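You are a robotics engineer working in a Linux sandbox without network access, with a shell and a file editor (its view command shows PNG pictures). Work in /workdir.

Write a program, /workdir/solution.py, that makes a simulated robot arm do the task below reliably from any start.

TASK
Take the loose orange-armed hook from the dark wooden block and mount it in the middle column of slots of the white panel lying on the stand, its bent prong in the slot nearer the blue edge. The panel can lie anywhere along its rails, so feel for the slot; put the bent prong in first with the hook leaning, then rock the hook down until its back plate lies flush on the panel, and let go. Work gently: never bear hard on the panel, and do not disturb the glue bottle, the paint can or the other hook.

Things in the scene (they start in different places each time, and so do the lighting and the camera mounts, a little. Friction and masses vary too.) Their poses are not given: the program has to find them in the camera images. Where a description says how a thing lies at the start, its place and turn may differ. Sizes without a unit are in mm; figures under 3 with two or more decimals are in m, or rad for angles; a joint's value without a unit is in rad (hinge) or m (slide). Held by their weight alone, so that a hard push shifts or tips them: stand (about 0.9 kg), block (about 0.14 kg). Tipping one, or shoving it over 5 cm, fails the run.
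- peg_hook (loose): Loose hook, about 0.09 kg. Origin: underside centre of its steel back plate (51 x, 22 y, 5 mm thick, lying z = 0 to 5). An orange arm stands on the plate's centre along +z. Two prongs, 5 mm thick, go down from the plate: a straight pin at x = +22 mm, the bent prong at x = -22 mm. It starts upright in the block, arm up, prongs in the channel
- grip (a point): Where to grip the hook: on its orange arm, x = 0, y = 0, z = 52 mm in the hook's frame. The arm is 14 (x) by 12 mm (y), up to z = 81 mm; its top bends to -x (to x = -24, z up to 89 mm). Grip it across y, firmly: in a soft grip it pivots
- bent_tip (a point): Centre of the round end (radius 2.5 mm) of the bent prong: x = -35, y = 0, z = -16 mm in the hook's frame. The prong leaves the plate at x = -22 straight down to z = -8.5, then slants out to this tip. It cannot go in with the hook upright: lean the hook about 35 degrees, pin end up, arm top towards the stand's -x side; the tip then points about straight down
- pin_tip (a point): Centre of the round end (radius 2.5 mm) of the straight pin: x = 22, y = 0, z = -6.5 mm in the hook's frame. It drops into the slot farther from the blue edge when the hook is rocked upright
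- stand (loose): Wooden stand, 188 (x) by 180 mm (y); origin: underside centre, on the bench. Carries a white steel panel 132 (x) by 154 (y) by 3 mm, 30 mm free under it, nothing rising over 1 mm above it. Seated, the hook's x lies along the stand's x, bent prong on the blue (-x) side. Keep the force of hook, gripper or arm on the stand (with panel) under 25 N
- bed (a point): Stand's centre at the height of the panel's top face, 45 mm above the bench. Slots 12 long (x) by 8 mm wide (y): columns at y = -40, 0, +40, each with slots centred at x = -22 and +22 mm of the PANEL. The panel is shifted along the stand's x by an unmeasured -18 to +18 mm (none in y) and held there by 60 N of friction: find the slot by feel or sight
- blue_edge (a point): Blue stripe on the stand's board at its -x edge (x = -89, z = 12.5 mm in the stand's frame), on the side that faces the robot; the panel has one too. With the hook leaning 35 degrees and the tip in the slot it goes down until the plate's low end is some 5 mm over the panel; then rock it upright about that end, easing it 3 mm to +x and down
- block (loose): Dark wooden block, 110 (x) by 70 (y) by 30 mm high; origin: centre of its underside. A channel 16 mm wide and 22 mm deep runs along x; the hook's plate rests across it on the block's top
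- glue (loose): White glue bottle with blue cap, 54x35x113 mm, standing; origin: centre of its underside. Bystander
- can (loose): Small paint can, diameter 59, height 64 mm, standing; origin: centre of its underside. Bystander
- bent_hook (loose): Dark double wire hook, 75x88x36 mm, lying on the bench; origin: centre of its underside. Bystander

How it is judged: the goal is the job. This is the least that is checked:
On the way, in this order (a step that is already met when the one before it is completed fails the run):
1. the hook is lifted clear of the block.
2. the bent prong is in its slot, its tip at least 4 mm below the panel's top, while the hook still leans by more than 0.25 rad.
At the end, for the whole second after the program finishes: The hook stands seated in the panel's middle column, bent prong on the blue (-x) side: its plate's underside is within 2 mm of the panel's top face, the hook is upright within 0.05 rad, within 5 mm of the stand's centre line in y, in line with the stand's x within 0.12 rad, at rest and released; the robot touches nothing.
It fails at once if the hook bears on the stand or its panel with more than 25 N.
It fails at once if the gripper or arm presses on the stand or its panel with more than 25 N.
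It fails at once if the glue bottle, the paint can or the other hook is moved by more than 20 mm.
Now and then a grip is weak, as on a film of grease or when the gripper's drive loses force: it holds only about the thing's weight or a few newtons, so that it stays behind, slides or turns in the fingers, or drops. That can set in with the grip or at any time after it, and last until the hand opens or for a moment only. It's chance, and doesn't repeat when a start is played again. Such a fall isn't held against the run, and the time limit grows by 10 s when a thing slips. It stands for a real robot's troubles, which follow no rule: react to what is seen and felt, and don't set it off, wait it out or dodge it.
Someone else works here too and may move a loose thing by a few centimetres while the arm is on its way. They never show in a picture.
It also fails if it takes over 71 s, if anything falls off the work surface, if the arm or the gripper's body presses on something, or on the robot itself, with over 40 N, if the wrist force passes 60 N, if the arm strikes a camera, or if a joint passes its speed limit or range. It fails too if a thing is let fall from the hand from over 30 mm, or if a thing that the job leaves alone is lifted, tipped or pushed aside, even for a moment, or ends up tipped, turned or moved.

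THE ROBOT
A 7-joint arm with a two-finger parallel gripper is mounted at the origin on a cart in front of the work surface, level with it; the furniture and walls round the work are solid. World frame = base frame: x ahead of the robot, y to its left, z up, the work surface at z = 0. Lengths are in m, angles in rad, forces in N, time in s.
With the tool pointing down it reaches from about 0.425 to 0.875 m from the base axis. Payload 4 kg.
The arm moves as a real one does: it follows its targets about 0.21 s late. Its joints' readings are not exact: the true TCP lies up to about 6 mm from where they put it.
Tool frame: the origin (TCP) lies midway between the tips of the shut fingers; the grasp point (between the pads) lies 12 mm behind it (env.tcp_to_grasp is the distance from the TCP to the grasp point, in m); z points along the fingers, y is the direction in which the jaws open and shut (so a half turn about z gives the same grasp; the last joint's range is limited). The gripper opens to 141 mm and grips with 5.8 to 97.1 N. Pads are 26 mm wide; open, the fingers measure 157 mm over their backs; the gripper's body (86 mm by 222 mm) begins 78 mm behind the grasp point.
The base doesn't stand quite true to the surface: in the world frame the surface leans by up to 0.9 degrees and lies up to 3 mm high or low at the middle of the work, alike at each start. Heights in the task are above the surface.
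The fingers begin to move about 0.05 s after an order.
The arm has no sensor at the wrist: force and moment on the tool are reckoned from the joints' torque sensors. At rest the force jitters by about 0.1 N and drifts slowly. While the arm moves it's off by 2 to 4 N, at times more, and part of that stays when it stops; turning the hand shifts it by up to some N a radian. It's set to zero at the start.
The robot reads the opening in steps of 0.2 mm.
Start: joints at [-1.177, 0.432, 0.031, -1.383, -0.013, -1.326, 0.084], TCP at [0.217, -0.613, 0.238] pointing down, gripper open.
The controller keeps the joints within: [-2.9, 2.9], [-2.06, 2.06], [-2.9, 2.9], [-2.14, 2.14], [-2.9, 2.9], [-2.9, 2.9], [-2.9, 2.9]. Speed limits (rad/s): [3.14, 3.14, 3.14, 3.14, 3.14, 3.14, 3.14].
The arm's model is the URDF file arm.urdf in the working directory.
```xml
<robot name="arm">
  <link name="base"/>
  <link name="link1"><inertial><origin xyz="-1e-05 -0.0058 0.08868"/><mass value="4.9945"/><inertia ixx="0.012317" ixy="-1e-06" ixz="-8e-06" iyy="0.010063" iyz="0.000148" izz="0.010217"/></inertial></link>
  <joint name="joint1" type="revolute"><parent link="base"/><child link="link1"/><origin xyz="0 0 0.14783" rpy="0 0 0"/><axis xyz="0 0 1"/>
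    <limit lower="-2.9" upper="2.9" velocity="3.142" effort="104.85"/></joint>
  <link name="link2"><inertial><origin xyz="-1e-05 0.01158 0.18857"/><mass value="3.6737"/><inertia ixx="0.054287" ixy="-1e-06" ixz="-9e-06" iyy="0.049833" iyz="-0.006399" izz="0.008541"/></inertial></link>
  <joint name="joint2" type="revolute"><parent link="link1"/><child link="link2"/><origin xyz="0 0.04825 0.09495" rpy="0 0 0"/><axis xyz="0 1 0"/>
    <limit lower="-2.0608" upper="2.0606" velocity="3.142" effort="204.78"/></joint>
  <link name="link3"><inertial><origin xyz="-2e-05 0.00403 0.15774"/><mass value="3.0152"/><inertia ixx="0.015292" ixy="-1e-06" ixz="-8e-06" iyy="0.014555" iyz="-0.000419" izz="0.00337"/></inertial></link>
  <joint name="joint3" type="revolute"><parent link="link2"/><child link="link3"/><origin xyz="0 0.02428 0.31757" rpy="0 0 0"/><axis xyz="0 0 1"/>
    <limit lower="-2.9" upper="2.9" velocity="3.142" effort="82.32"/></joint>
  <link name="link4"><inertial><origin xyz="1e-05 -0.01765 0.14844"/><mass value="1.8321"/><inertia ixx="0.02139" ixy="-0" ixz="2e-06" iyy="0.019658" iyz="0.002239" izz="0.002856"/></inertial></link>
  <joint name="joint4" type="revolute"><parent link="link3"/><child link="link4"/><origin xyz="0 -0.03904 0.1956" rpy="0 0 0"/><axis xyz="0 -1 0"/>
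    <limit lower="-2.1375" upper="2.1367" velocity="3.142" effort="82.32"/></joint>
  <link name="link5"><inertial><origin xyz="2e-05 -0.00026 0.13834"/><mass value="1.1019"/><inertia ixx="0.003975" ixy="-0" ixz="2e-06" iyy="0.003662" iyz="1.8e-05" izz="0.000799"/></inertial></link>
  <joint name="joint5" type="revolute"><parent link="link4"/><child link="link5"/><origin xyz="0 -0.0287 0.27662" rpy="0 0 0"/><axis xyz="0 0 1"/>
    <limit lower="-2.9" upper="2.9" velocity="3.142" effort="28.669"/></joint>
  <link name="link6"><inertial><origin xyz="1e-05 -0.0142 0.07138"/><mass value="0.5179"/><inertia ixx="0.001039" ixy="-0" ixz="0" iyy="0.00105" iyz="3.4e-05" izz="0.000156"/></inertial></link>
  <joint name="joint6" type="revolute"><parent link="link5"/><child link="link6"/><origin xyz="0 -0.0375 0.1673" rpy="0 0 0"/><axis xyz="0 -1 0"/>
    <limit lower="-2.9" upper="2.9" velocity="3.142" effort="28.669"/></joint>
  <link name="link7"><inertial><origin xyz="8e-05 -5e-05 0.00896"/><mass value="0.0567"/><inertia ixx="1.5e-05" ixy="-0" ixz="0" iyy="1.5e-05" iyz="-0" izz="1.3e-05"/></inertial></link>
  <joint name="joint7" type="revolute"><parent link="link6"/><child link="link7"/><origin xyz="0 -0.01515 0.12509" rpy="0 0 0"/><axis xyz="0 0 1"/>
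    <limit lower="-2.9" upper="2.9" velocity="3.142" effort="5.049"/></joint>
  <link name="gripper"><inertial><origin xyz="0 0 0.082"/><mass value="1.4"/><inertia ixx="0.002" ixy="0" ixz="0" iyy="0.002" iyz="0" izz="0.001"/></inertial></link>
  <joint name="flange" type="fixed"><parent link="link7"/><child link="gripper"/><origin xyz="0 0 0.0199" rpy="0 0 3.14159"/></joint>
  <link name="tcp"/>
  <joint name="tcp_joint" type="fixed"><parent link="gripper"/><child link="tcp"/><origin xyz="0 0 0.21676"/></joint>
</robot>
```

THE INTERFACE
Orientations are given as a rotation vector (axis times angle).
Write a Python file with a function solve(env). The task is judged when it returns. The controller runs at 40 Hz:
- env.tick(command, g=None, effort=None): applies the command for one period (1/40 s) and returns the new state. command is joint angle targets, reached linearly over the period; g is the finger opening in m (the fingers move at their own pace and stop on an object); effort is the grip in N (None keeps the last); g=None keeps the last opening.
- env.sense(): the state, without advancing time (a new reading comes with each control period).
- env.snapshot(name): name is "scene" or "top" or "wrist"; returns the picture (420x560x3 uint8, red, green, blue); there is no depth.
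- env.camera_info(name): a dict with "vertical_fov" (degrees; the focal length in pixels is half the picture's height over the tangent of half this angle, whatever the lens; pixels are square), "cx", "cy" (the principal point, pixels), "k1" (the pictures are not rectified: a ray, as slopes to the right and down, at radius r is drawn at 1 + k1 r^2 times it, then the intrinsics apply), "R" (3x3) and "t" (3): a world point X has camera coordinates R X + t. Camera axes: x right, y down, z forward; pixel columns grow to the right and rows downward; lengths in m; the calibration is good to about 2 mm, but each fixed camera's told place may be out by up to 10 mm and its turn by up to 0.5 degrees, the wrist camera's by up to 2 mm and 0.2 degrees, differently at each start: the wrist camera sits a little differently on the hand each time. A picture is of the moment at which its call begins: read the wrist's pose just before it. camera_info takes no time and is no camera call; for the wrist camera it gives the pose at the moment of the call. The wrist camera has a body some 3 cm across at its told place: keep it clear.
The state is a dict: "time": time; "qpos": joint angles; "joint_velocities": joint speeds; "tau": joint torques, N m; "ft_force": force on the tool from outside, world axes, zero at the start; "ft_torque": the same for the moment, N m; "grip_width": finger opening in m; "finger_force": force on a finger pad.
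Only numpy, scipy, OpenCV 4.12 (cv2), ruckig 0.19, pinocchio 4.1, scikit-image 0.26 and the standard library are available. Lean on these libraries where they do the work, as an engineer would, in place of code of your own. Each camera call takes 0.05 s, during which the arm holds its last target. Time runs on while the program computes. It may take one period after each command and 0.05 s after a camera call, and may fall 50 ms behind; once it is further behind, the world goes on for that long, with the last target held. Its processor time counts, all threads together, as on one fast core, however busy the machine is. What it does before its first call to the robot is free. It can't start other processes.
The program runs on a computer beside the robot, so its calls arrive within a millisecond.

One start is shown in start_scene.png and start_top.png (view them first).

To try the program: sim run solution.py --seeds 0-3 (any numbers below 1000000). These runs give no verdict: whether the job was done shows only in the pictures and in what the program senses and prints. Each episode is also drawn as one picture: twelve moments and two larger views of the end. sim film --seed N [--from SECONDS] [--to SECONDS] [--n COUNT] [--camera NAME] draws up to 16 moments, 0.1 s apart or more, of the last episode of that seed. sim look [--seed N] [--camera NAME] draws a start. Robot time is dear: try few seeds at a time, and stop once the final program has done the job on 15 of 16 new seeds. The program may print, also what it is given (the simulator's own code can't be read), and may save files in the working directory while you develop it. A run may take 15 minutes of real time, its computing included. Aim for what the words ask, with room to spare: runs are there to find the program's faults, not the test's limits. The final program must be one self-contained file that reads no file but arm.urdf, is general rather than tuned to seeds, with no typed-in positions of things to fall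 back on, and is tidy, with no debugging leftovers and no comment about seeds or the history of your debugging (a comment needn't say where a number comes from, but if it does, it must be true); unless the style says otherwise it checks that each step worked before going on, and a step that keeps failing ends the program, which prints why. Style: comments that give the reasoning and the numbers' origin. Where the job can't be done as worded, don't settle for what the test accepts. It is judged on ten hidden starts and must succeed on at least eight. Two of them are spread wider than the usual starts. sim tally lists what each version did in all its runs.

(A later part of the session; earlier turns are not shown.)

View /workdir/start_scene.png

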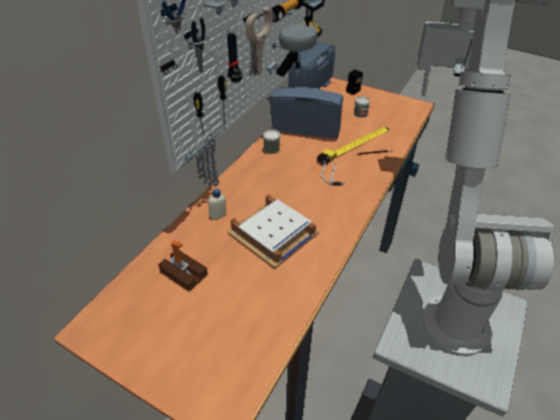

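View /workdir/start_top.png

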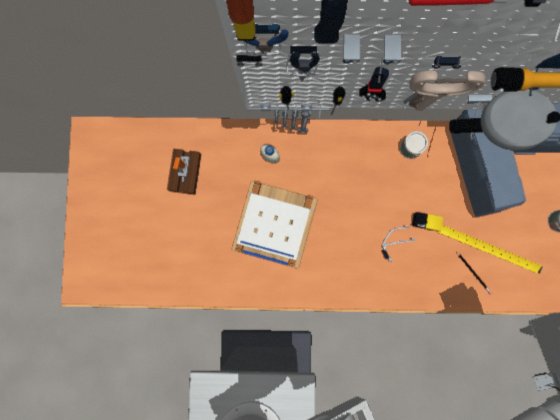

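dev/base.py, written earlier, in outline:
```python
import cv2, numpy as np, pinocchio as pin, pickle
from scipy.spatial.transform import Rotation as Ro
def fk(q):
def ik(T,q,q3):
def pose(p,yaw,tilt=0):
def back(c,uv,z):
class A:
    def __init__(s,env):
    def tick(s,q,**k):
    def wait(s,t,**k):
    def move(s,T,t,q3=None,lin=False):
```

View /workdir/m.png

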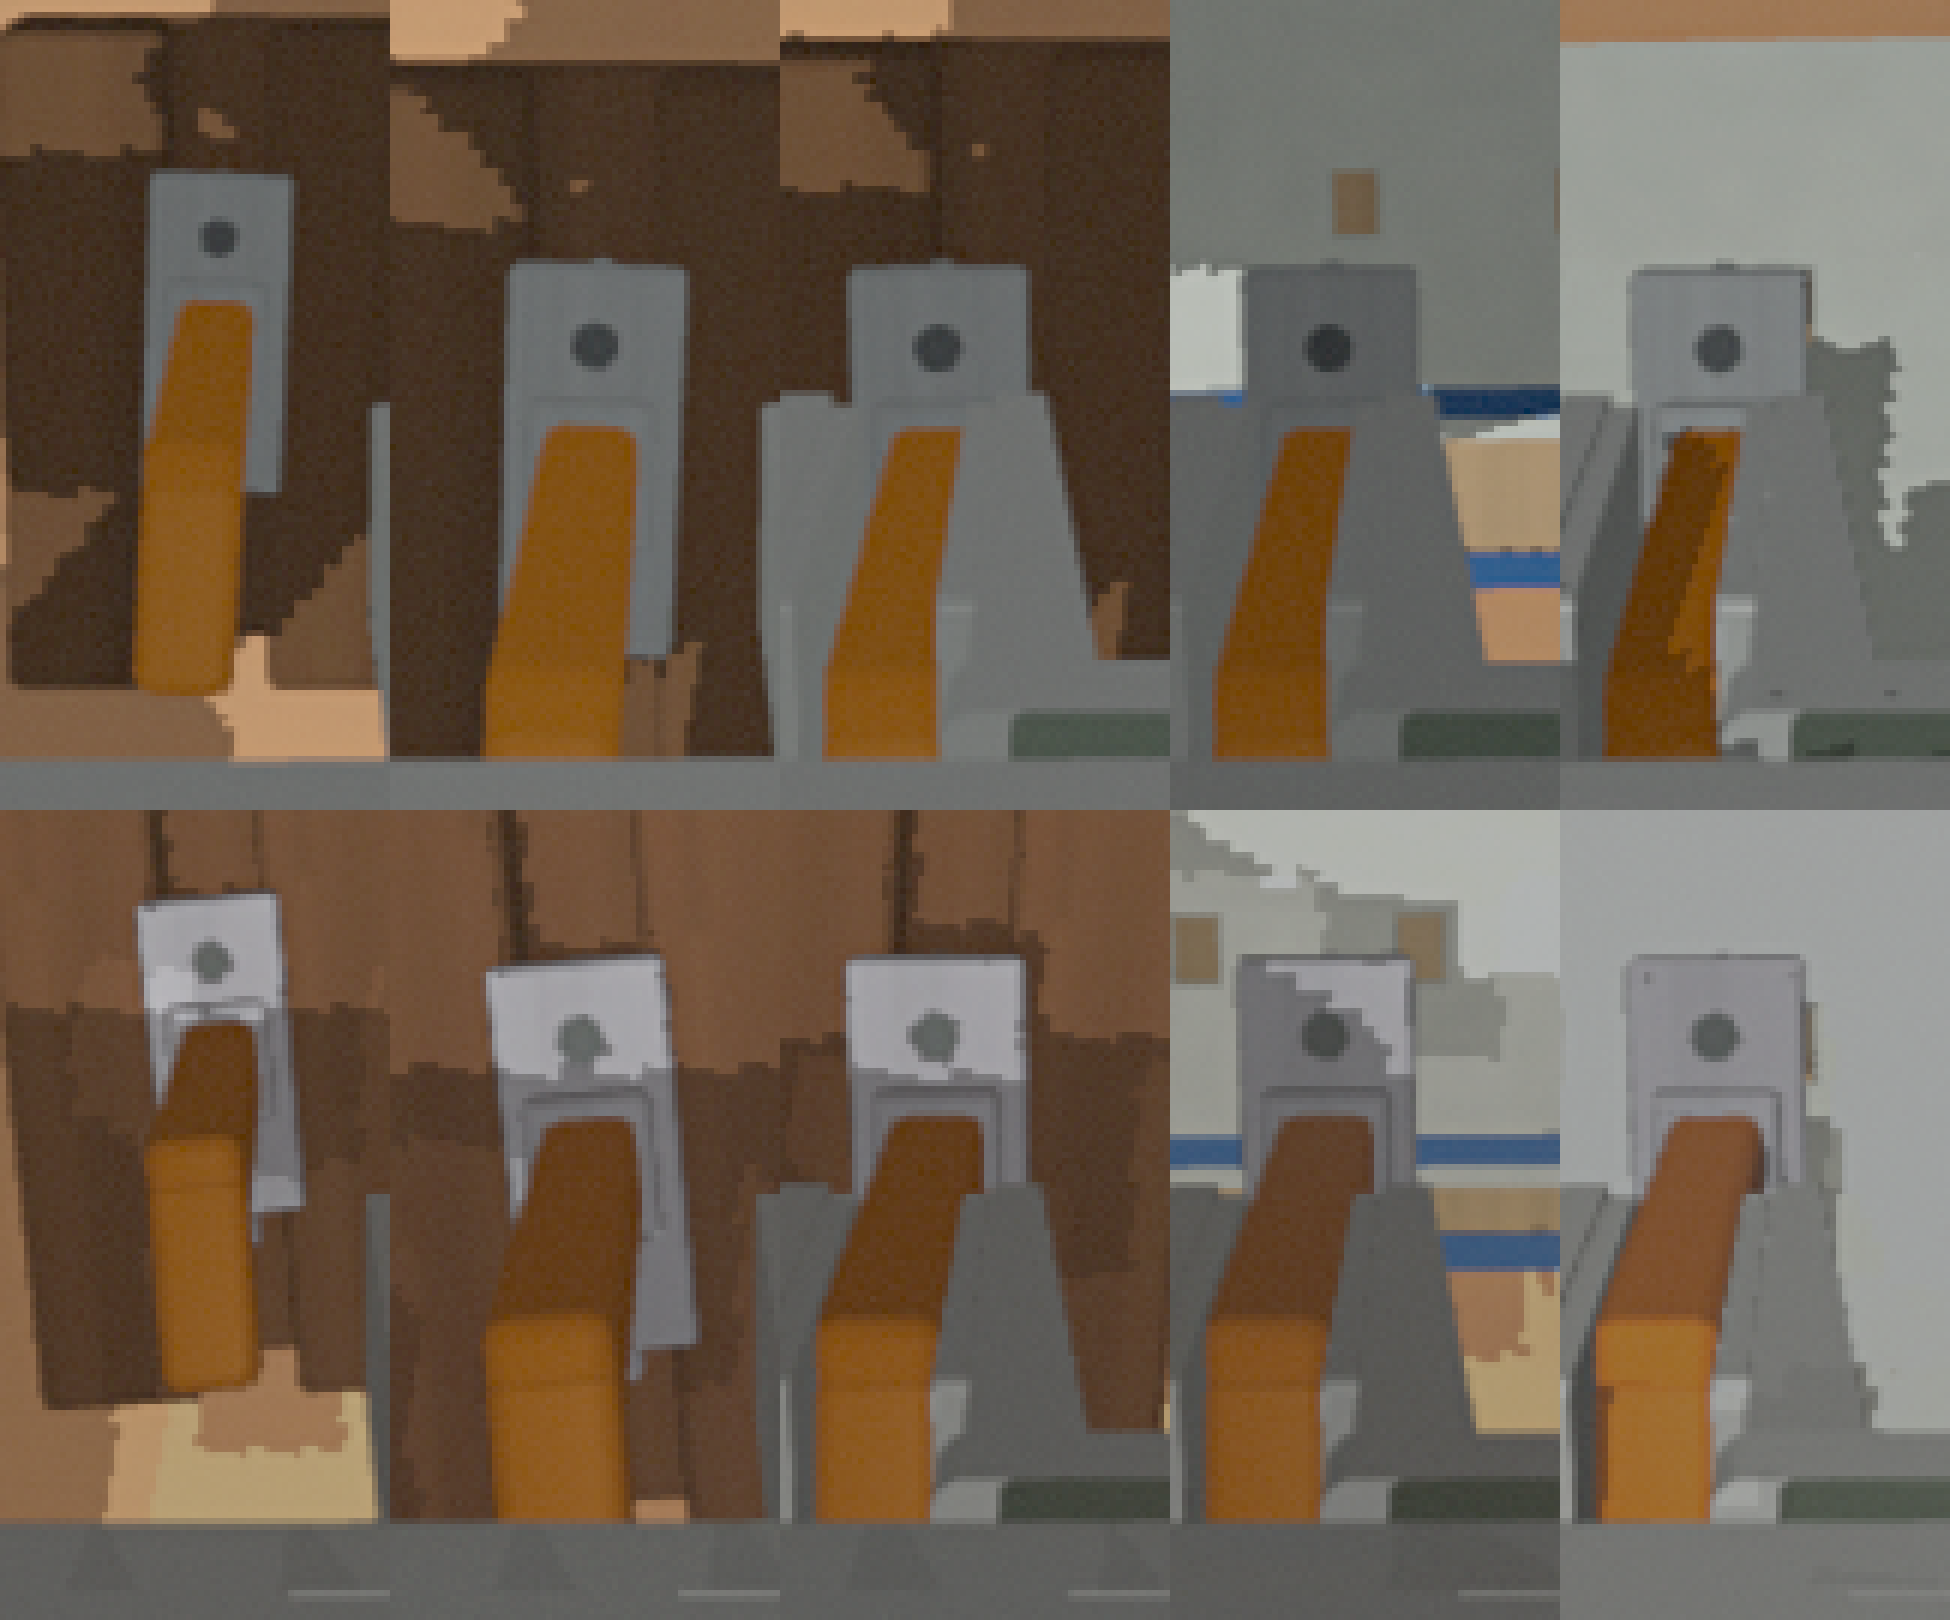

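```bash
cd /workdir; cat > dev/c.py <<'E'
import pickle,cv2,numpy as np
def W(im):
    im=im.astype(float);return (im[...,0]-im[...,2])/(im[...,0]+im[...,2]+4)
P=[(297,191),(203,203),(278,232),(227,230),(138,241),(270,208),(319,211),(119,225),(350,225),(184,210),(337,237),(227,229)]
for i,(x,y) in zip([1,2,3,4,5,6,8,9,10,11,12,13],P):
    im=cv2.imread(f'pics/look_{i}.png')[...,::-1];w=W(im);c=w[y-25:y+15,x-15:x+15]
    print(i,'max',np.sort(c.ravel())[[-40,-15,40]].round(2),'block',np.median(c).round(2),np.median(im[y-15:y+15,x-10:x+10,0]),'bench',w[280,100].round(2),im[280,100])
for fn in ['dev/d_570.pkl','dev/d_587.pkl']:
    log,pics=pickle.load(open(fn,'rb'))
    for p in pics:
        if p[0] in('h2','p2') and p[1]=='wrist':print(p[0],W(p[4])[150:292:3,262].round(2))
# insertion path: best x of the plate's low end for each lean and height
def clearance(lean,lx,lz):
    c,s=np.cos(lean),np.sin(lean);R=np.array([[c,-s],[s,c]]);u=np.linspace(0,1,30)[:,None]
    seg=lambda a,b:np.array(a)*(1-u)+np.array(b)*u
    p=(np.vstack([seg((-22,0),(-22,-8.5)),seg((-22,-8.5),(-35,-16)),seg((22,0),(22,-6.5))])-[-25.5,0])@R.T+[lx,lz]
    dx=np.maximum(6-np.abs(np.abs(p[:,0])-22),0);dz=np.maximum(np.abs(p[:,1]+1.5)-1.5,0)
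    return np.hypot(dx,dz).min()-2.5
for l,zs in [(35,[22,20,18,16,14,12,10,8,6,5,4,3,2]),(28,[20,16,12,8,5,3]),(20,[8,5,4,3,2]),(10,[6,5,4,3,2]),(5,[5,3,2]),(0,[6,5,4,3,2,0])]:
    for z in zs:
        xs=np.arange(-40,-15,.1);cl=np.array([clearance(np.radians(l),x,z) for x in xs]);ok=xs[cl>0]
        print(l,z,'best %.1f clear %.1f range %.1f %.1f'%(xs[cl.argmax()],cl.max(),ok.min(),ok.max()))
E
python3 dev/c.py
```

```text
1 max [ 0.63  0.7  -0.  ] block 0.4 85.0 bench 0.38 [222 147  98]
2 max [0.71 0.73 0.01] block 0.42 80.0 bench 0.42 [220 139  88]
3 max [0.56 0.7  0.02] block 0.42 94.0 bench 0.39 [230 154 101]
4 max [0.68 0.71 0.  ] block 0.39 101.5 bench 0.38 [221 144  99]
5 max [ 0.7   0.73 -0.02] block 0.41 108.0 bench 0.31 [215 172 112]
6 max [0.66 0.71 0.01] block 0.42 103.0 bench 0.32 [212 171 109]
8 max [0.56 0.62 0.03] block 0.38 98.0 bench 0.33 [188 141  94]
9 max [0.7  0.74 0.  ] block 0.43 85.0 bench 0.36 [196 139  92]
10 max [ 0.68  0.7  -0.02] block 0.45 110.0 bench 0.33 [218 174 109]
11 max [ 0.67  0.7  -0.01] block 0.43 100.0 bench 0.36 [217 154 100]
12 max [0.64 0.67 0.  ] block 0.41 102.0 bench 0.38 [232 154 102]
13 max [ 0.69  0.71 -0.01] block 0.41 90.0 bench 0.4 [216 139  92]
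h2 [ 0.37  0.37  0.36  0.37  0.36  0.37  0.42  0.31  0.43  0.44  0.41  0.41
  0.45  0.4   0.4  -0.03 -0.03 -0.03 -0.02 -0.01 -0.01 -0.05  0.85  0.9
  0.92  0.88  0.79  0.9   0.83  0.84  0.82  0.81  0.84  0.77  0.79  0.72
  0.71  0.72  0.75  0.71  0.77  0.77  0.75  0.93  0.4   0.39  0.41  0.21]
p2 [ 0.4   0.4   0.4   0.4   0.39  0.41  0.39  0.27  0.01  0.01  0.01  0.01
  0.02  0.02  0.01  0.01  0.01  0.01  0.02  0.01 -0.02 -0.02 -0.03 -0.03
 -0.02 -0.02 -0.02 -0.02 -0.01  0.   -0.01 -0.01 -0.01  0.01  0.   -0.01
  0.    0.    0.   -0.01  0.    0.   -0.01 -0.01  0.    0.    0.    0.  ]
h2 [ 0.38  0.41  0.44  0.44  0.43  0.43  0.43  0.43  0.42  0.47 -0.02 -0.01
 -0.01  0.   -0.01 -0.01 -0.01  0.48  0.7   0.55  0.74  0.81  0.68  0.79
  0.73  0.77  0.83  0.72  0.79  0.8   0.83  0.78  0.8   0.74  0.75  0.69
  0.71  0.76  0.31  0.31  0.38  0.32  0.31  0.31  0.31  0.02  0.02  0.02]
p2 [ 0.4   0.3   0.3   0.32 -0.01  0.   -0.   -0.   -0.   -0.   -0.01 -0.
 -0.01 -0.01 -0.01 -0.01 -0.01 -0.01 -0.01 -0.01 -0.01 -0.01  0.07  0.54
  0.43  0.39  0.26  0.01  0.01  0.01  0.02  0.02  0.02  0.02  0.02  0.01
  0.02  0.01  0.02  0.01  0.01  0.01  0.01  0.01  0.01  0.02  0.02  0.01]
35 22 best -23.4 clear 4.4 range -40.0 -15.1
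35 20 best -23.5 clear 3.6 range -27.3 -19.5
35 18 best -23.8 clear 3.1 range -26.8 -20.5
35 16 best -24.3 clear 2.6 range -26.8 -21.4
35 14 best -24.8 clear 2.3 range -27.3 -22.3
35 12 best -25.8 clear 2.3 range -28.3 -23.3
35 10 best -26.7 clear 2.3 range -29.2 -24.2
35 8 best -27.6 clear 2.3 range -30.1 -25.1
35 6 best -28.5 clear 2.4 range -31.0 -26.1
35 5 best -28.8 clear 2.5 range -31.5 -26.3
35 4 best -28.8 clear 2.6 range -32.0 -26.3
35 3 best -28.5 clear 2.3 range -31.3 -26.3
35 2 best -28.2 clear 2.0 range -30.6 -26.3
28 20 best -21.3 clear 3.5 range -25.0 -17.2
28 16 best -22.4 clear 2.2 range -24.6 -19.7
28 12 best -24.3 clear 1.8 range -26.4 -22.2
28 8 best -26.8 clear 1.8 range -28.9 -24.7
28 5 best -28.0 clear 2.4 range -30.7 -25.6
28 3 best -28.0 clear 2.4 range -30.7 -25.6
20 8 best -25.8 clear 1.2 range -27.4 -24.4
20 5 best -27.0 clear 2.2 range -29.9 -24.7
20 4 best -27.3 clear 2.6 range -30.5 -24.7
20 3 best -27.3 clear 2.7 range -30.1 -24.6
20 2 best -27.0 clear 2.6 range -29.7 -24.3
10 6 best -25.1 clear 1.6 range -27.5 -23.5
10 5 best -25.5 clear 2.1 range -28.7 -23.5
10 4 best -26.0 clear 2.5 range -29.7 -23.4
10 3 best -26.3 clear 3.1 range -29.5 -23.2
10 2 best -26.2 clear 3.1 range -29.3 -23.0
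5 5 best -24.7 clear 2.0 range -28.1 -22.8
5 3 best -25.6 clear 3.0 range -29.2 -22.6
5 2 best -25.8 clear 3.3 range -29.1 -22.5
0 6 best -23.2 clear 1.2 range -25.6 -22.1
0 5 best -23.8 clear 1.8 range -27.3 -22.1
0 4 best -24.4 clear 2.4 range -29.0 -22.1
0 3 best -25.0 clear 2.9 range -29.0 -22.1
0 2 best -25.5 clear 3.5 range -29.0 -22.1
0 0 best -25.5 clear 3.5 range -29.0 -22.1
```

```bash
cd /workdir; cat > solution.py <<'E'
"""Take the hook from its block and mount it in the middle column of the slotted panel.

The top camera finds hook and panel roughly. Everything finer is measured with the wrist
camera, which sees the held hook and the panel in the same picture, so that the errors of the
joints (6 mm) and of the camera's mount (2 mm) drop out of their relative pose. The force
reading guards every move near the panel and tells when the plate is down.

Poses are 4x4 matrices in the world frame; lengths are in m unless multiplied by MM.
"""
import os

import cv2
import numpy as np
import pinocchio as pin
from scipy.spatial.transform import Rotation

cv2.setNumThreads(1)
inv = np.linalg.inv
MM = 1e-3
DEG = np.pi / 180
DT = 1 / 40

# From the task's description.
BLOCK_TOP = 30 * MM
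PANEL_TOP = 45 * MM
GRIP = np.array([0, 0, 52]) * MM            # hook frame, like the next two
BENT_TIP = np.array([-35, 0, -16]) * MM
HEEL = np.array([-25.5, 0, 0]) * MM         # the plate's low end while the hook leans
ARM_WIDTH = 12 * MM
SLOTS = [(x, y) for x in (-22, 22) for y in (-40, 0, 40)]   # mm, panel frame

# The tools on the wall behind the bench stand out to x = 0.74 m and hang at y < 0.03 m; the
# bare wall beside them is at x = 0.81 m (triangulated from the two fixed cameras).
TOOLS_X, TOOLS_END_Y, WALL_X = 0.74, 0.03, 0.80
# Joint 3 is held here. Swinging the elbow out to the left lets the hand lean some 15 degrees
# farther towards the robot before joint 4 is at its stop, and keeps the wrist from going straight.
SWIVEL = -1.15
# Height of the grasp point in transit: the prongs then pass 15 mm over the tallest bystander.
TRAVEL_Z = 0.20
GRIP_FORCE = 80.0       # firm, since the hook pivots in a soft grip
OPENING = 50 * MM       # 19 mm of play on each side of the arm, yet clear of the neighbours


class Failure(Exception):
    """A step did not work; the message says why."""


class Slipped(Failure):
    """The hook has moved in the fingers or left them."""


# ---------------------------------------------------------------------------- geometry

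def pose(position=(0, 0, 0), yaw=0.0, pitch=0.0, roll=0.0):
    T = np.eye(4)
    T[:3, :3] = Rotation.from_euler("ZYX", [yaw, pitch, roll]).as_matrix()
    T[:3, 3] = position
    return T


def apply(T, points):
    return np.asarray(points) @ T[:3, :3].T + T[:3, 3]


def yaw_of(T):
    return np.arctan2(T[1, 0], T[0, 0])


def shifted(T, offset):
    return pose(offset) @ T


def nudged(T, delta):
    """T moved by a translation and a rotation vector, both in its own frame."""
    return T @ pin.SE3(pin.exp3(delta[3:]), delta[:3]).homogeneous


def difference(A, B):
    """The inverse of nudged: what takes A to B."""
    D = inv(A) @ B
    return np.r_[D[:3, 3], pin.log3(D[:3, :3])]


def between(A, B, u):
    return nudged(A, u * difference(A, B))


def box(x, y, z):
    """Corners of a box whose ranges are given in mm."""
    return np.array([(a, b, c) for a in x for b in y for c in z]) * MM


def spread(mm, degrees):
    """Standard deviations of a pose: along and about its own x, y and z."""
    return np.r_[np.multiply(mm, MM), np.multiply(degrees, DEG)]


# ---------------------------------------------------------------------------- what things look like

class Outline:
    """Points on the visible borders of a thing, each between a warmer and a greyer side.

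    Which of two parallel edges of a solid forms its border depends on the viewpoint, so every
    point comes as a pair, and the one that is drawn farther out is used.
    """

    def __init__(self):
        self.pairs, self.along, self.out, self.warmer, self.part = [], [], [], [], []

    def add(self, part, start, end, depth, out, warmer_outside, step):
        """An edge from start to end (mm), with its twin `depth` away and open space towards `out`."""
        start, end = np.array(start, float), np.array(end, float)
        length = np.linalg.norm(end - start)
        for u in np.linspace(0, 1, max(2, round(length / step) + 1)):
            point = start + u * (end - start)
            self.pairs.append([point * MM, (point + depth) * MM])
            self.along.append((end - start) / length)
            self.out.append(out)
            self.warmer.append(1 if warmer_outside else -1)
            self.part.append(part)

    def add_rectangle(self, part, centre, half, top, thickness, step, hole=False):
        """The four sides of a grey plate or of a hole in one; the corners are left out."""
        for normal in np.array([(1, 0, 0), (-1, 0, 0), (0, 1, 0), (0, -1, 0)]):
            side = np.abs(normal[[1, 0, 2]])
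            middle = np.r_[centre, top] + normal * np.r_[half, 0]
            reach = side * (np.r_[half, 0] - 2)
            self.add(part, middle - reach, middle + reach, (0, 0, -thickness),
                     -normal if hole else normal, True, step)

    def freeze(self):
        self.__dict__ = {name: np.array(value) for name, value in self.__dict__.items()}
        return self


def panel_outline():
    outline = Outline()
    outline.add_rectangle("rim", (0, 0), (66, 77), 0, 3, step=4)
    for slot in SLOTS:
        outline.add_rectangle("slot", slot, (6, 4), 0, 3, step=1, hole=True)
    return outline.freeze()


def hook_outline():
    outline = Outline()
    outline.add_rectangle("plate", (0, 0), (25.5, 11), 5, 5, step=1)
    # The orange begins 7 mm up, over a grey collar (seen in the wrist pictures).
    outline.add("foot", (7, -4, 7), (7, 4, 7), (0, 0, 0), (1, 0, 0), False, 1)
    for side in (-1, 1):
        outline.add("arm", (6, 6 * side, 12), (6, 6 * side, 76), (-12, 0, 0), (0, side, 0), False, 3)
        outline.add("top", (0, 6 * side, 81), (-19, 6 * side, 86), (0, 0, -7), (0, side, 0), False, 2)
    return outline.freeze()


PANEL, HOOK = panel_outline(), hook_outline()
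HOOK_ARM = [box((-7, 7), (-6, 6), (5, 81)), box((-24, 7), (-6, 6), (72, 89))]
HOOK_SOLIDS = HOOK_ARM + [box((-37.5, 25.5), (-11, 11), (-9, 5))]

# Patterns for the coarse search: layers of (height over the origin, colour, rectangles), a
# rectangle being (x range, y range, value) in mm, later ones painted over earlier ones.
PANEL_PATTERN = [
    (0, "grey", [((-78, 78), (-89, 89), -1), ((-66, 66), (-77, 77), 0.4)]
     + [((x - 6, x + 6), (y - 4, y + 4), -3) for x, y in SLOTS]),
]
HOOK_PATTERN = [
    (5, "grey", [((-33, 33), (-19, 19), -1), ((-25.5, 25.5), (-11, 11), 1), ((-14, 7), (-6, 6), 0)]),
    (84, "orange", [((-33, 16), (-15, 15), -0.3), ((-24, 7), (-6, 6), 1)]),
]
BLOCK_PATTERN = [
    (0, "dark", [((-67, 67), (-47, 47), -1), ((-55, 55), (-35, 35), 1)]),
]


# ---------------------------------------------------------------------------- vision

def warmth(rgb):
    """Red against blue as a ratio, which shadows leave alone. In the pictures it is about 0 on
    steel, panel and fingers, 0.3 to 0.45 on wood and mostly over 0.6 on the hook's arm."""
    return (rgb[..., 0] - rgb[..., 2]) / (rgb[..., 0] + rgb[..., 2] + 4)


class View:
    """One picture with the camera's geometry at that moment."""

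    def __init__(self, info, image):
        self.image = image.astype(np.float32)
        self.R, self.t = np.array(info["R"]), np.array(info["t"])
        self.focal = image.shape[0] / 2 / np.tan(info["vertical_fov"] * DEG / 2)
        self.centre = np.array([info["cx"], info["cy"]])
        self.k1 = info["k1"]
        self.hidden = np.zeros(image.shape[:2], np.uint8)

    def project(self, points):
        camera = points @ self.R.T + self.t
        slopes = camera[..., :2] / camera[..., 2:]
        return self.centre + self.focal * slopes * (1 + self.k1 * (slopes ** 2).sum(-1, keepdims=True))

    def cover(self, mask, T, solids, margin=2):
        """Paint convex solids into a mask, with a margin in pixels."""
        for corners in solids:
            hull = cv2.convexHull(np.round(self.project(apply(T, corners))).astype(np.int32))
            cv2.fillConvexPoly(mask, hull, 1)
            cv2.polylines(mask, [hull], True, 1, max(1, 2 * margin))
        return mask

    @staticmethod
    def sample(picture, pixels, border=0):
        return cv2.remap(picture, pixels.astype(np.float32), None, cv2.INTER_LINEAR, borderValue=border)

    def colour(self, name):
        """How well each pixel has the named colour, from -1 to 1; 0 where the view is blocked."""
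        if name == "grey":
            level = (0.17 - np.abs(warmth(self.image))) / 0.08
        elif name == "orange":
            level = (warmth(self.image) - 0.52) / 0.06
        else:   # the block has half the bench's green or less, unless the bench is in shadow
            green = self.image[..., 1]
            bench = np.percentile(green[::4, ::4][warmth(self.image[::4, ::4]) > 0.25], 70)
            level = (0.45 - green / bench) / 0.08
        return np.clip(level, -1, 1) * (1 - self.hidden)

    def search(self, pattern, z, centre, reach, yaws, cell):
        """Best level pose of a pattern at height z within `reach` of `centre`, and its score
        (1 is a perfect match). Each layer is matched in a plan view drawn at its own height."""
        half = max(np.hypot(np.abs(x).max(), np.abs(y).max()) for _, _, parts in pattern for x, y, _ in parts)
        half = int(half * MM / cell) + 1
        xs, ys = (c + cell * np.arange(-int(r / cell) - half, int(r / cell) + half + 1)
                  for c, r in zip(centre, np.broadcast_to(reach, 2)))
        grid = np.stack(np.meshgrid(xs, ys, [z], indexing="ij"), -1)[:, :, 0]
        plans = [self.sample(self.colour(name), self.project(grid + [0, 0, height * MM]))
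                 for height, name, _ in pattern]
        a, b = np.mgrid[-half:half + 1, -half:half + 1] * cell / MM
        best = (-np.inf, None)
        for yaw in yaws:
            x, y = a * np.cos(yaw) + b * np.sin(yaw), b * np.cos(yaw) - a * np.sin(yaw)
            score = 0
            for plan, (_, _, parts) in zip(plans, pattern):
                template = np.zeros(a.shape, np.float32)
                for (x0, x1), (y0, y1), value in parts:
                    template[(x0 <= x) & (x <= x1) & (y0 <= y) & (y <= y1)] = value
                # Both signs get the same total weight, so that a plain area scores nothing.
                template /= np.where(template > 0, template[template > 0].sum(), -template[template < 0].sum())
                score = score + cv2.matchTemplate(plan, template, cv2.TM_CCORR) / (2 * len(pattern))
            i, j = np.unravel_index(score.argmax(), score.shape)
            if score[i, j] > best[0]:
                best = (score[i, j], pose((xs[i + half], ys[j + half], z), yaw))
        return best[1], best[0]

    def find_edges(self, pixels, normals, reach):
        """Distance along each normal to the steepest rise in warmth, and whether there is one."""
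        steps = np.arange(-reach - 2, reach + 2.1, 0.5)
        rgb = self.sample(self.image, pixels[:, None] + normals[:, None] * steps[:, None])
        level = warmth(rgb)
        rise = level[:, 6:-2] - level[:, 2:-6]
        rows, peak = np.arange(len(pixels)), rise.argmax(1)
        found = (rise[rows, peak] > 0.12) & (peak > 0) & (peak < rise.shape[1] - 1)
        # The ratio is not linear in a mixed pixel. This difference is, and it is zero on the
        # grey side however that is lit, so the area under it gives the edge to a part of a pixel.
        rgb = rgb[rows[:, None], peak[:, None] + np.arange(9)]
        excess = rgb[..., 0] - rgb[..., 2] * (rgb[:, :1, 0] + 1) / (rgb[:, :1, 2] + 1)
        share = np.clip(excess / np.maximum(excess[:, 7:].mean(1, keepdims=True), 1), 0, 1)
        return steps[peak + 8] - 0.5 * (share[:, 1:] + share[:, :-1]).sum(1) / 2, found

    def borders(self, outline, T, reach):
        """For the outline at T: its points, their pixels and normals, and the edges found there."""
        pairs = self.project(apply(T, outline.pairs))
        tangent = self.project(apply(T, outline.pairs[:, 0] + MM * outline.along)) - pairs[:, 0]
        outward = self.project(apply(T, outline.pairs[:, 0] + MM * outline.out)) - pairs[:, 0]
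        normals = tangent[:, ::-1] * [1, -1] / np.linalg.norm(tangent, axis=1, keepdims=True)
        normals *= np.sign((normals * outward).sum(1, keepdims=True))
        outer = np.arange(len(pairs)), (pairs * normals[:, None]).sum(2).argmax(1)
        points, pixels = outline.pairs[outer], pairs[outer]
        normals *= outline.warmer[:, None]
        offsets, found = self.find_edges(pixels, normals, reach)
        visible = self.sample(self.hidden, pixels[None], 1)[0] == 0
        if outline is HOOK:
            behind_arm = self.sample(self.cover(np.zeros_like(self.hidden), T, HOOK_ARM), pixels[None])[0] > 0
            visible &= ~(behind_arm & (outline.part == "plate"))
        return points, pixels, normals, offsets, found & visible, visible

    def fit(self, outline, guess, sigma, reaches=(6, 4, 2, 2)):
        """Move the outline from `guess` (uncertain by `sigma`) onto the picture's edges.

        Returns the pose and the share of the visible points that lie within a pixel of an edge.
        """
        T = guess
        for reach in reaches:
            points, pixels, normals, offsets, found, _ = self.borders(outline, T, reach)
            points, normals = points[found], normals[found]
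            targets = pixels[found] + normals * offsets[found, None]
            for _ in range(3):
                pixels = self.project(apply(T, points))
                error = ((targets - pixels) * normals).sum(1)
                J = np.stack([((self.project(apply(nudged(T, 1e-5 * e), points)) - pixels) * normals).sum(1)
                              for e in np.eye(6)], 1) / 1e-5
                # Cauchy weights; a point counts as good to 1 px, as neighbours err together.
                weight = 1 / (1 + (error / (reach / 4)) ** 2)
                T = nudged(T, np.linalg.solve(J.T * weight @ J + np.diag(sigma ** -2.0),
                                              J.T * weight @ error + difference(T, guess) / sigma ** 2))
        _, _, _, offsets, found, visible = self.borders(outline, T, 2)
        return T, (found & (np.abs(offsets) < 1)).sum() / max(visible.sum(), 20)


def hand_solids(width):
    """Boxes round the fingers and the gripper's body in the tool frame, sized to cover them in
    the wrist pictures."""
    inner = width / 2 / MM
    return [box((-14, 14), (s * inner, s * (inner + 13)), (-80, 1)) for s in (-1, 1)] + [
        box((-43, 37), (-111, 111), (-100, -80))]
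E
cat > dev/t1.py <<'E'
import sys,pickle,time;sys.path.insert(0,'.');sys.path.insert(0,'dev')
from solution import *
from base import fk
np.set_printoptions(precision=2,suppress=True,linewidth=200)
def show(T):return np.r_[T[:3,3]*1e3,Rotation.from_matrix(T[:3,:3]).as_euler('ZYX',degrees=True)]
def draw(v,o,T,r=(150,300,180,360),s=4):
    im=(255*(v.image[...,::-1]/255)**.7).astype(np.uint8);im[v.hidden>0]//=2
    im=cv2.resize(im[r[0]:r[1],r[2]:r[3]],None,fx=s,fy=s,interpolation=cv2.INTER_NEAREST)
    p,px,n,off,f,vis=v.borders(o,T,2)
    for a,ff,vv,oo in zip(px,f,vis,off):
        if vv:cv2.circle(im,tuple(((a-[r[2],r[0]]+.5)*s).astype(int)),1,(0,255,0) if ff and abs(oo)<1 else (0,0,255),-1)
    return im
if __name__=='__main__':
  rows=[]
  for fn in ['dev/d_570.pkl','dev/d_587.pkl']:
    log,pics=pickle.load(open(fn,'rb'));V={};ims=[]
    for tag,n,c,st,im in pics:
        v=View(c,im);V[tag+n]=v;v.tool=fk(st['qpos'])
        if n=='wrist':v.cover(v.hidden,v.tool,hand_solids(st['grip_width']),0)
    t=time.time();v=V['starttop']
    H,s=v.search(HOOK_PATTERN,.03,(.58,0),(.22,.5),np.arange(-180,180,10)*DEG,.0025);print(show(H),s,time.time()-t)
    P,s=v.search(PANEL_PATTERN,.045,(.58,0),(.22,.5),np.arange(-60,61,5)*DEG,.003);print(show(P),s,time.time()-t)
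    B,s=v.search(BLOCK_PATTERN,.03,(.58,0),(.22,.5),np.arange(-60,61,5)*DEG,.003);print(show(B),s,time.time()-t)
    v=V['h1wrist'];t=time.time();H,s=v.search(HOOK_PATTERN,.03,H[:2,3],.06,yaw_of(H)+np.arange(-30,31,5)*DEG,.001);print('wrist',show(H),s,time.time()-t)
    B,s=v.search(BLOCK_PATTERN,.03,H[:2,3],.06,yaw_of(H)+np.arange(-30,31,2)*DEG,.001);print('block',show(B),s,time.time()-t)
    for k in ['h1','h2','h3','h4']:
        v=V[k+'wrist'];t=time.time();H,q=v.fit(HOOK,pose(H[:3,3],yaw_of(H)),spread((5,5,4),(.7,.7,8)));print(k,show(H),q,show(inv(v.tool)@H),time.time()-t)
        p,px,n,off,f,vis=v.borders(HOOK,H,2);print('    ',[(str(a),int((f&(HOOK.part==a)).sum()),round(float(np.median(off[f&(HOOK.part==a)])),2)) for a in ['plate','foot','arm','top']])
        if k in('h2','h3','h4'):ims.append(draw(v,HOOK,H,(150,300,220,300)))
    G=inv(v.tool)@H
    for k in ['h5','p1','p2','touch']:
        v=V[k+'wrist'];p,px,n,off,f,vis=v.borders(HOOK,v.tool@G,4);print(k,[(str(a),int((f&(HOOK.part==a)).sum()),round(float(np.median(off[f&(HOOK.part==a)])),2)) for a in ['plate','foot','arm','top']])
        if k!='h5':v.cover(v.hidden,v.tool@G,HOOK_SOLIDS)
    for k in ['panel','p1']:
        v=V[k+'wrist'];t=time.time();P,s=v.search(PANEL_PATTERN,.045,P[:2,3],.06,yaw_of(P)+np.arange(-20,21,2.5)*DEG,.002);print('wrist',show(P),s,time.time()-t)
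        P,q=v.fit(PANEL,P,spread((5,5,5),(1,1,5)));print(k,show(P),q)
    ims.append(draw(v,PANEL,P,(90,240,170,360)))
    for k in ['p2','touch']:
        v=V[k+'wrist'];P,q=v.fit(PANEL,P,spread((3,3,3),(.5,.5,1)));print(k,show(P),q,'tip',apply(inv(P)@v.tool@G,BENT_TIP)*1e3)
        if k=='p2':ims.append(draw(v,PANEL,P,(150,300,170,370)))
    rows+=[np.hstack(ims[:3]+[ims[0]*0,ims[0]*0])[:,:1560],np.hstack(ims[3:])]
  cv2.imwrite('m.png',np.vstack(rows))
E
python3 dev/t1.py 2>&1 | grep -v -i warn
```

View /workdir/m.png

```text
  return _methods._mean(a, axis=axis, dtype=dtype,
  ret = ret.dtype.type(ret / rcount)
[ 637.5 -107.5   30.     0.     0.     0. ] 0.6218604 0.07544660568237305
[571. 252.  45. -15.   0.   0.] 0.7122241 0.11646580696105957
[ 625. -111.   30.   10.    0.    0.] 0.7026478 0.1381692886352539
wrist [ 628.5 -112.5   30.     5.     0.     0. ] 0.6246094 0.015174627304077148
block [ 621.5 -113.5   30.     7.     0.     0. ] 0.57295054 0.08654928207397461
h1 [ 627.6  -113.02   33.02    5.74   -0.51   -0.3 ] 1.0 [ 10.8    7.69 155.69   2.45   0.49 179.72] 0.006620645523071289
     [('plate', 94, 0.18), ('foot', 9, 0.21), ('arm', 44, 0.4), ('top', 19, 0.2)]
h2 [ 628.15 -113.12   34.61    5.56   -0.14    0.03] 1.0 [  -8.71    5.33   98.97    2.63    0.11 -179.96] 0.005249500274658203
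     [('plate', 76, 0.06), ('foot', 9, 0.21), ('arm', 11, 0.29), ('top', 0, nan)]
h3 [ 628.37 -113.33   33.72    6.04    0.01   -0.  ] 1.0 [ -8.45   5.77  36.81   2.16  -0.02 179.99] 0.0049440860748291016
     [('plate', 41, -0.03), ('foot', 0, nan), ('arm', 0, nan), ('top', 0, nan)]
h4 [ 628.11 -113.24   33.75    5.12   -0.     -0.  ] 0.41025641025641024 [ -8.69   5.62  36.62   3.07  -0.01 179.99] 0.004902362823486328
     [('plate', 16, -0.04), ('foot', 0, nan), ('arm', 0, nan), ('top', 0, nan)]
h5 [('plate', 17, -0.03), ('foot', 0, nan), ('arm', 0, nan), ('top', 0, nan)]
p1 [('plate', 0, nan), ('foot', 0, nan), ('arm', 0, nan), ('top', 0, nan)]
p2 [('plate', 0, nan), ('foot', 0, nan), ('arm', 0, nan), ('top', 0, nan)]
touch [('plate', 0, nan), ('foot', 0, nan), ('arm', 0, nan), ('top', 0, nan)]
wrist [565.  248.   45.  -17.5   0.    0. ] 0.73726046 0.025331974029541016
panel [563.61 247.98  43.39 -16.68  -0.19   0.02] 0.9924812030075187
wrist [563.61 247.98  45.   -16.68   0.     0.  ] 0.7265204 0.026288986206054688
p1 [563.58 248.    43.35 -16.68  -0.22  -0.05] 0.9961685823754789
p2 [563.34 247.66  43.57 -16.47  -0.2   -0.16] 0.9918032786885246 tip [-33.91   4.02  19.43]
touch [563.23 247.54  43.74 -16.44  -0.2   -0.17] 0.9821428571428571 tip [-10.49   4.48   5.29]
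[517.5 275.   30.   10.    0.    0. ] 0.7539718 0.05626869201660156
[586. -60.  45.   5.   0.   0.] 0.71754944 0.08988547325134277
[511. 270.  30.  15.   0.   0.] 0.6801982 0.11055588722229004
wrist [524.5 271.   30.   15.    0.    0. ] 0.73711264 0.015665054321289062
block [519.5 270.   30.   15.    0.    0. ] 0.6436165 0.0914614200592041
h1 [523.83 270.8   30.23  15.6   -0.64  -0.39] 0.8719512195121951 [ 24.38   8.92 158.27  -5.16   0.64 179.62] 0.006461143493652344
     [('plate', 89, 0.13), ('foot', 9, 0.35), ('arm', 44, 0.97), ('top', 22, 0.38)]
h2 [524.34 270.86  31.25  15.43  -0.16   0.01] 0.8931297709923665 [   4.33    6.21  102.31   -4.89    0.04 -179.98] 0.0055010318756103516
     [('plate', 87, 0.02), ('foot', 9, 0.24), ('arm', 32, 0.79), ('top', 0, nan)]
h3 [524.23 270.82  29.99  15.79  -0.15   0.35] 1.0 [   5.15    6.07   40.5    -5.27    0.16 -179.66] 0.008245229721069336
     [('plate', 72, -0.07), ('foot', 9, 0.25), ('arm', 6, 0.36), ('top', 0, nan)]
h4 [523.88 276.33  30.25  11.62  -0.16   0.37] 1.0 [   5.62    0.68   40.08   -0.86    0.13 -179.64] 0.0055692195892333984
     [('plate', 71, -0.03), ('foot', 9, 0.24), ('arm', 7, 0.31), ('top', 0, nan)]
h5 [('plate', 71, -0.03), ('foot', 9, 0.23), ('arm', 7, 0.33), ('top', 0, nan)]
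p1 [('plate', 4, -0.23), ('foot', 9, 0.14), ('arm', 7, 0.1), ('top', 0, nan)]
p2 [('plate', 9, -0.91), ('foot', 9, 0.47), ('arm', 7, 0.25), ('top', 0, nan)]
touch [('plate', 5, -1.01), ('foot', 9, 0.28), ('arm', 7, 0.27), ('top', 0, nan)]
wrist [594. -66.  45.   5.   0.   0.] 0.77382535 0.027436256408691406
panel [593.71 -65.71  41.61   4.88   0.09  -0.37] 0.9853479853479854
wrist [593.71 -65.71  45.     4.88   0.     0.  ] 0.7311164 0.026545047760009766
p1 [593.68 -65.69  41.64   4.9    0.08  -0.4 ] 0.984375
p2 [593.9  -66.1   41.65   4.89   0.01  -0.46] 0.9921875 tip [-31.73   6.05  24.94]
touch [594.06 -66.13  41.65   4.87   0.    -0.5 ] 0.98989898989899 tip [-8.24  6.59  5.73]
```

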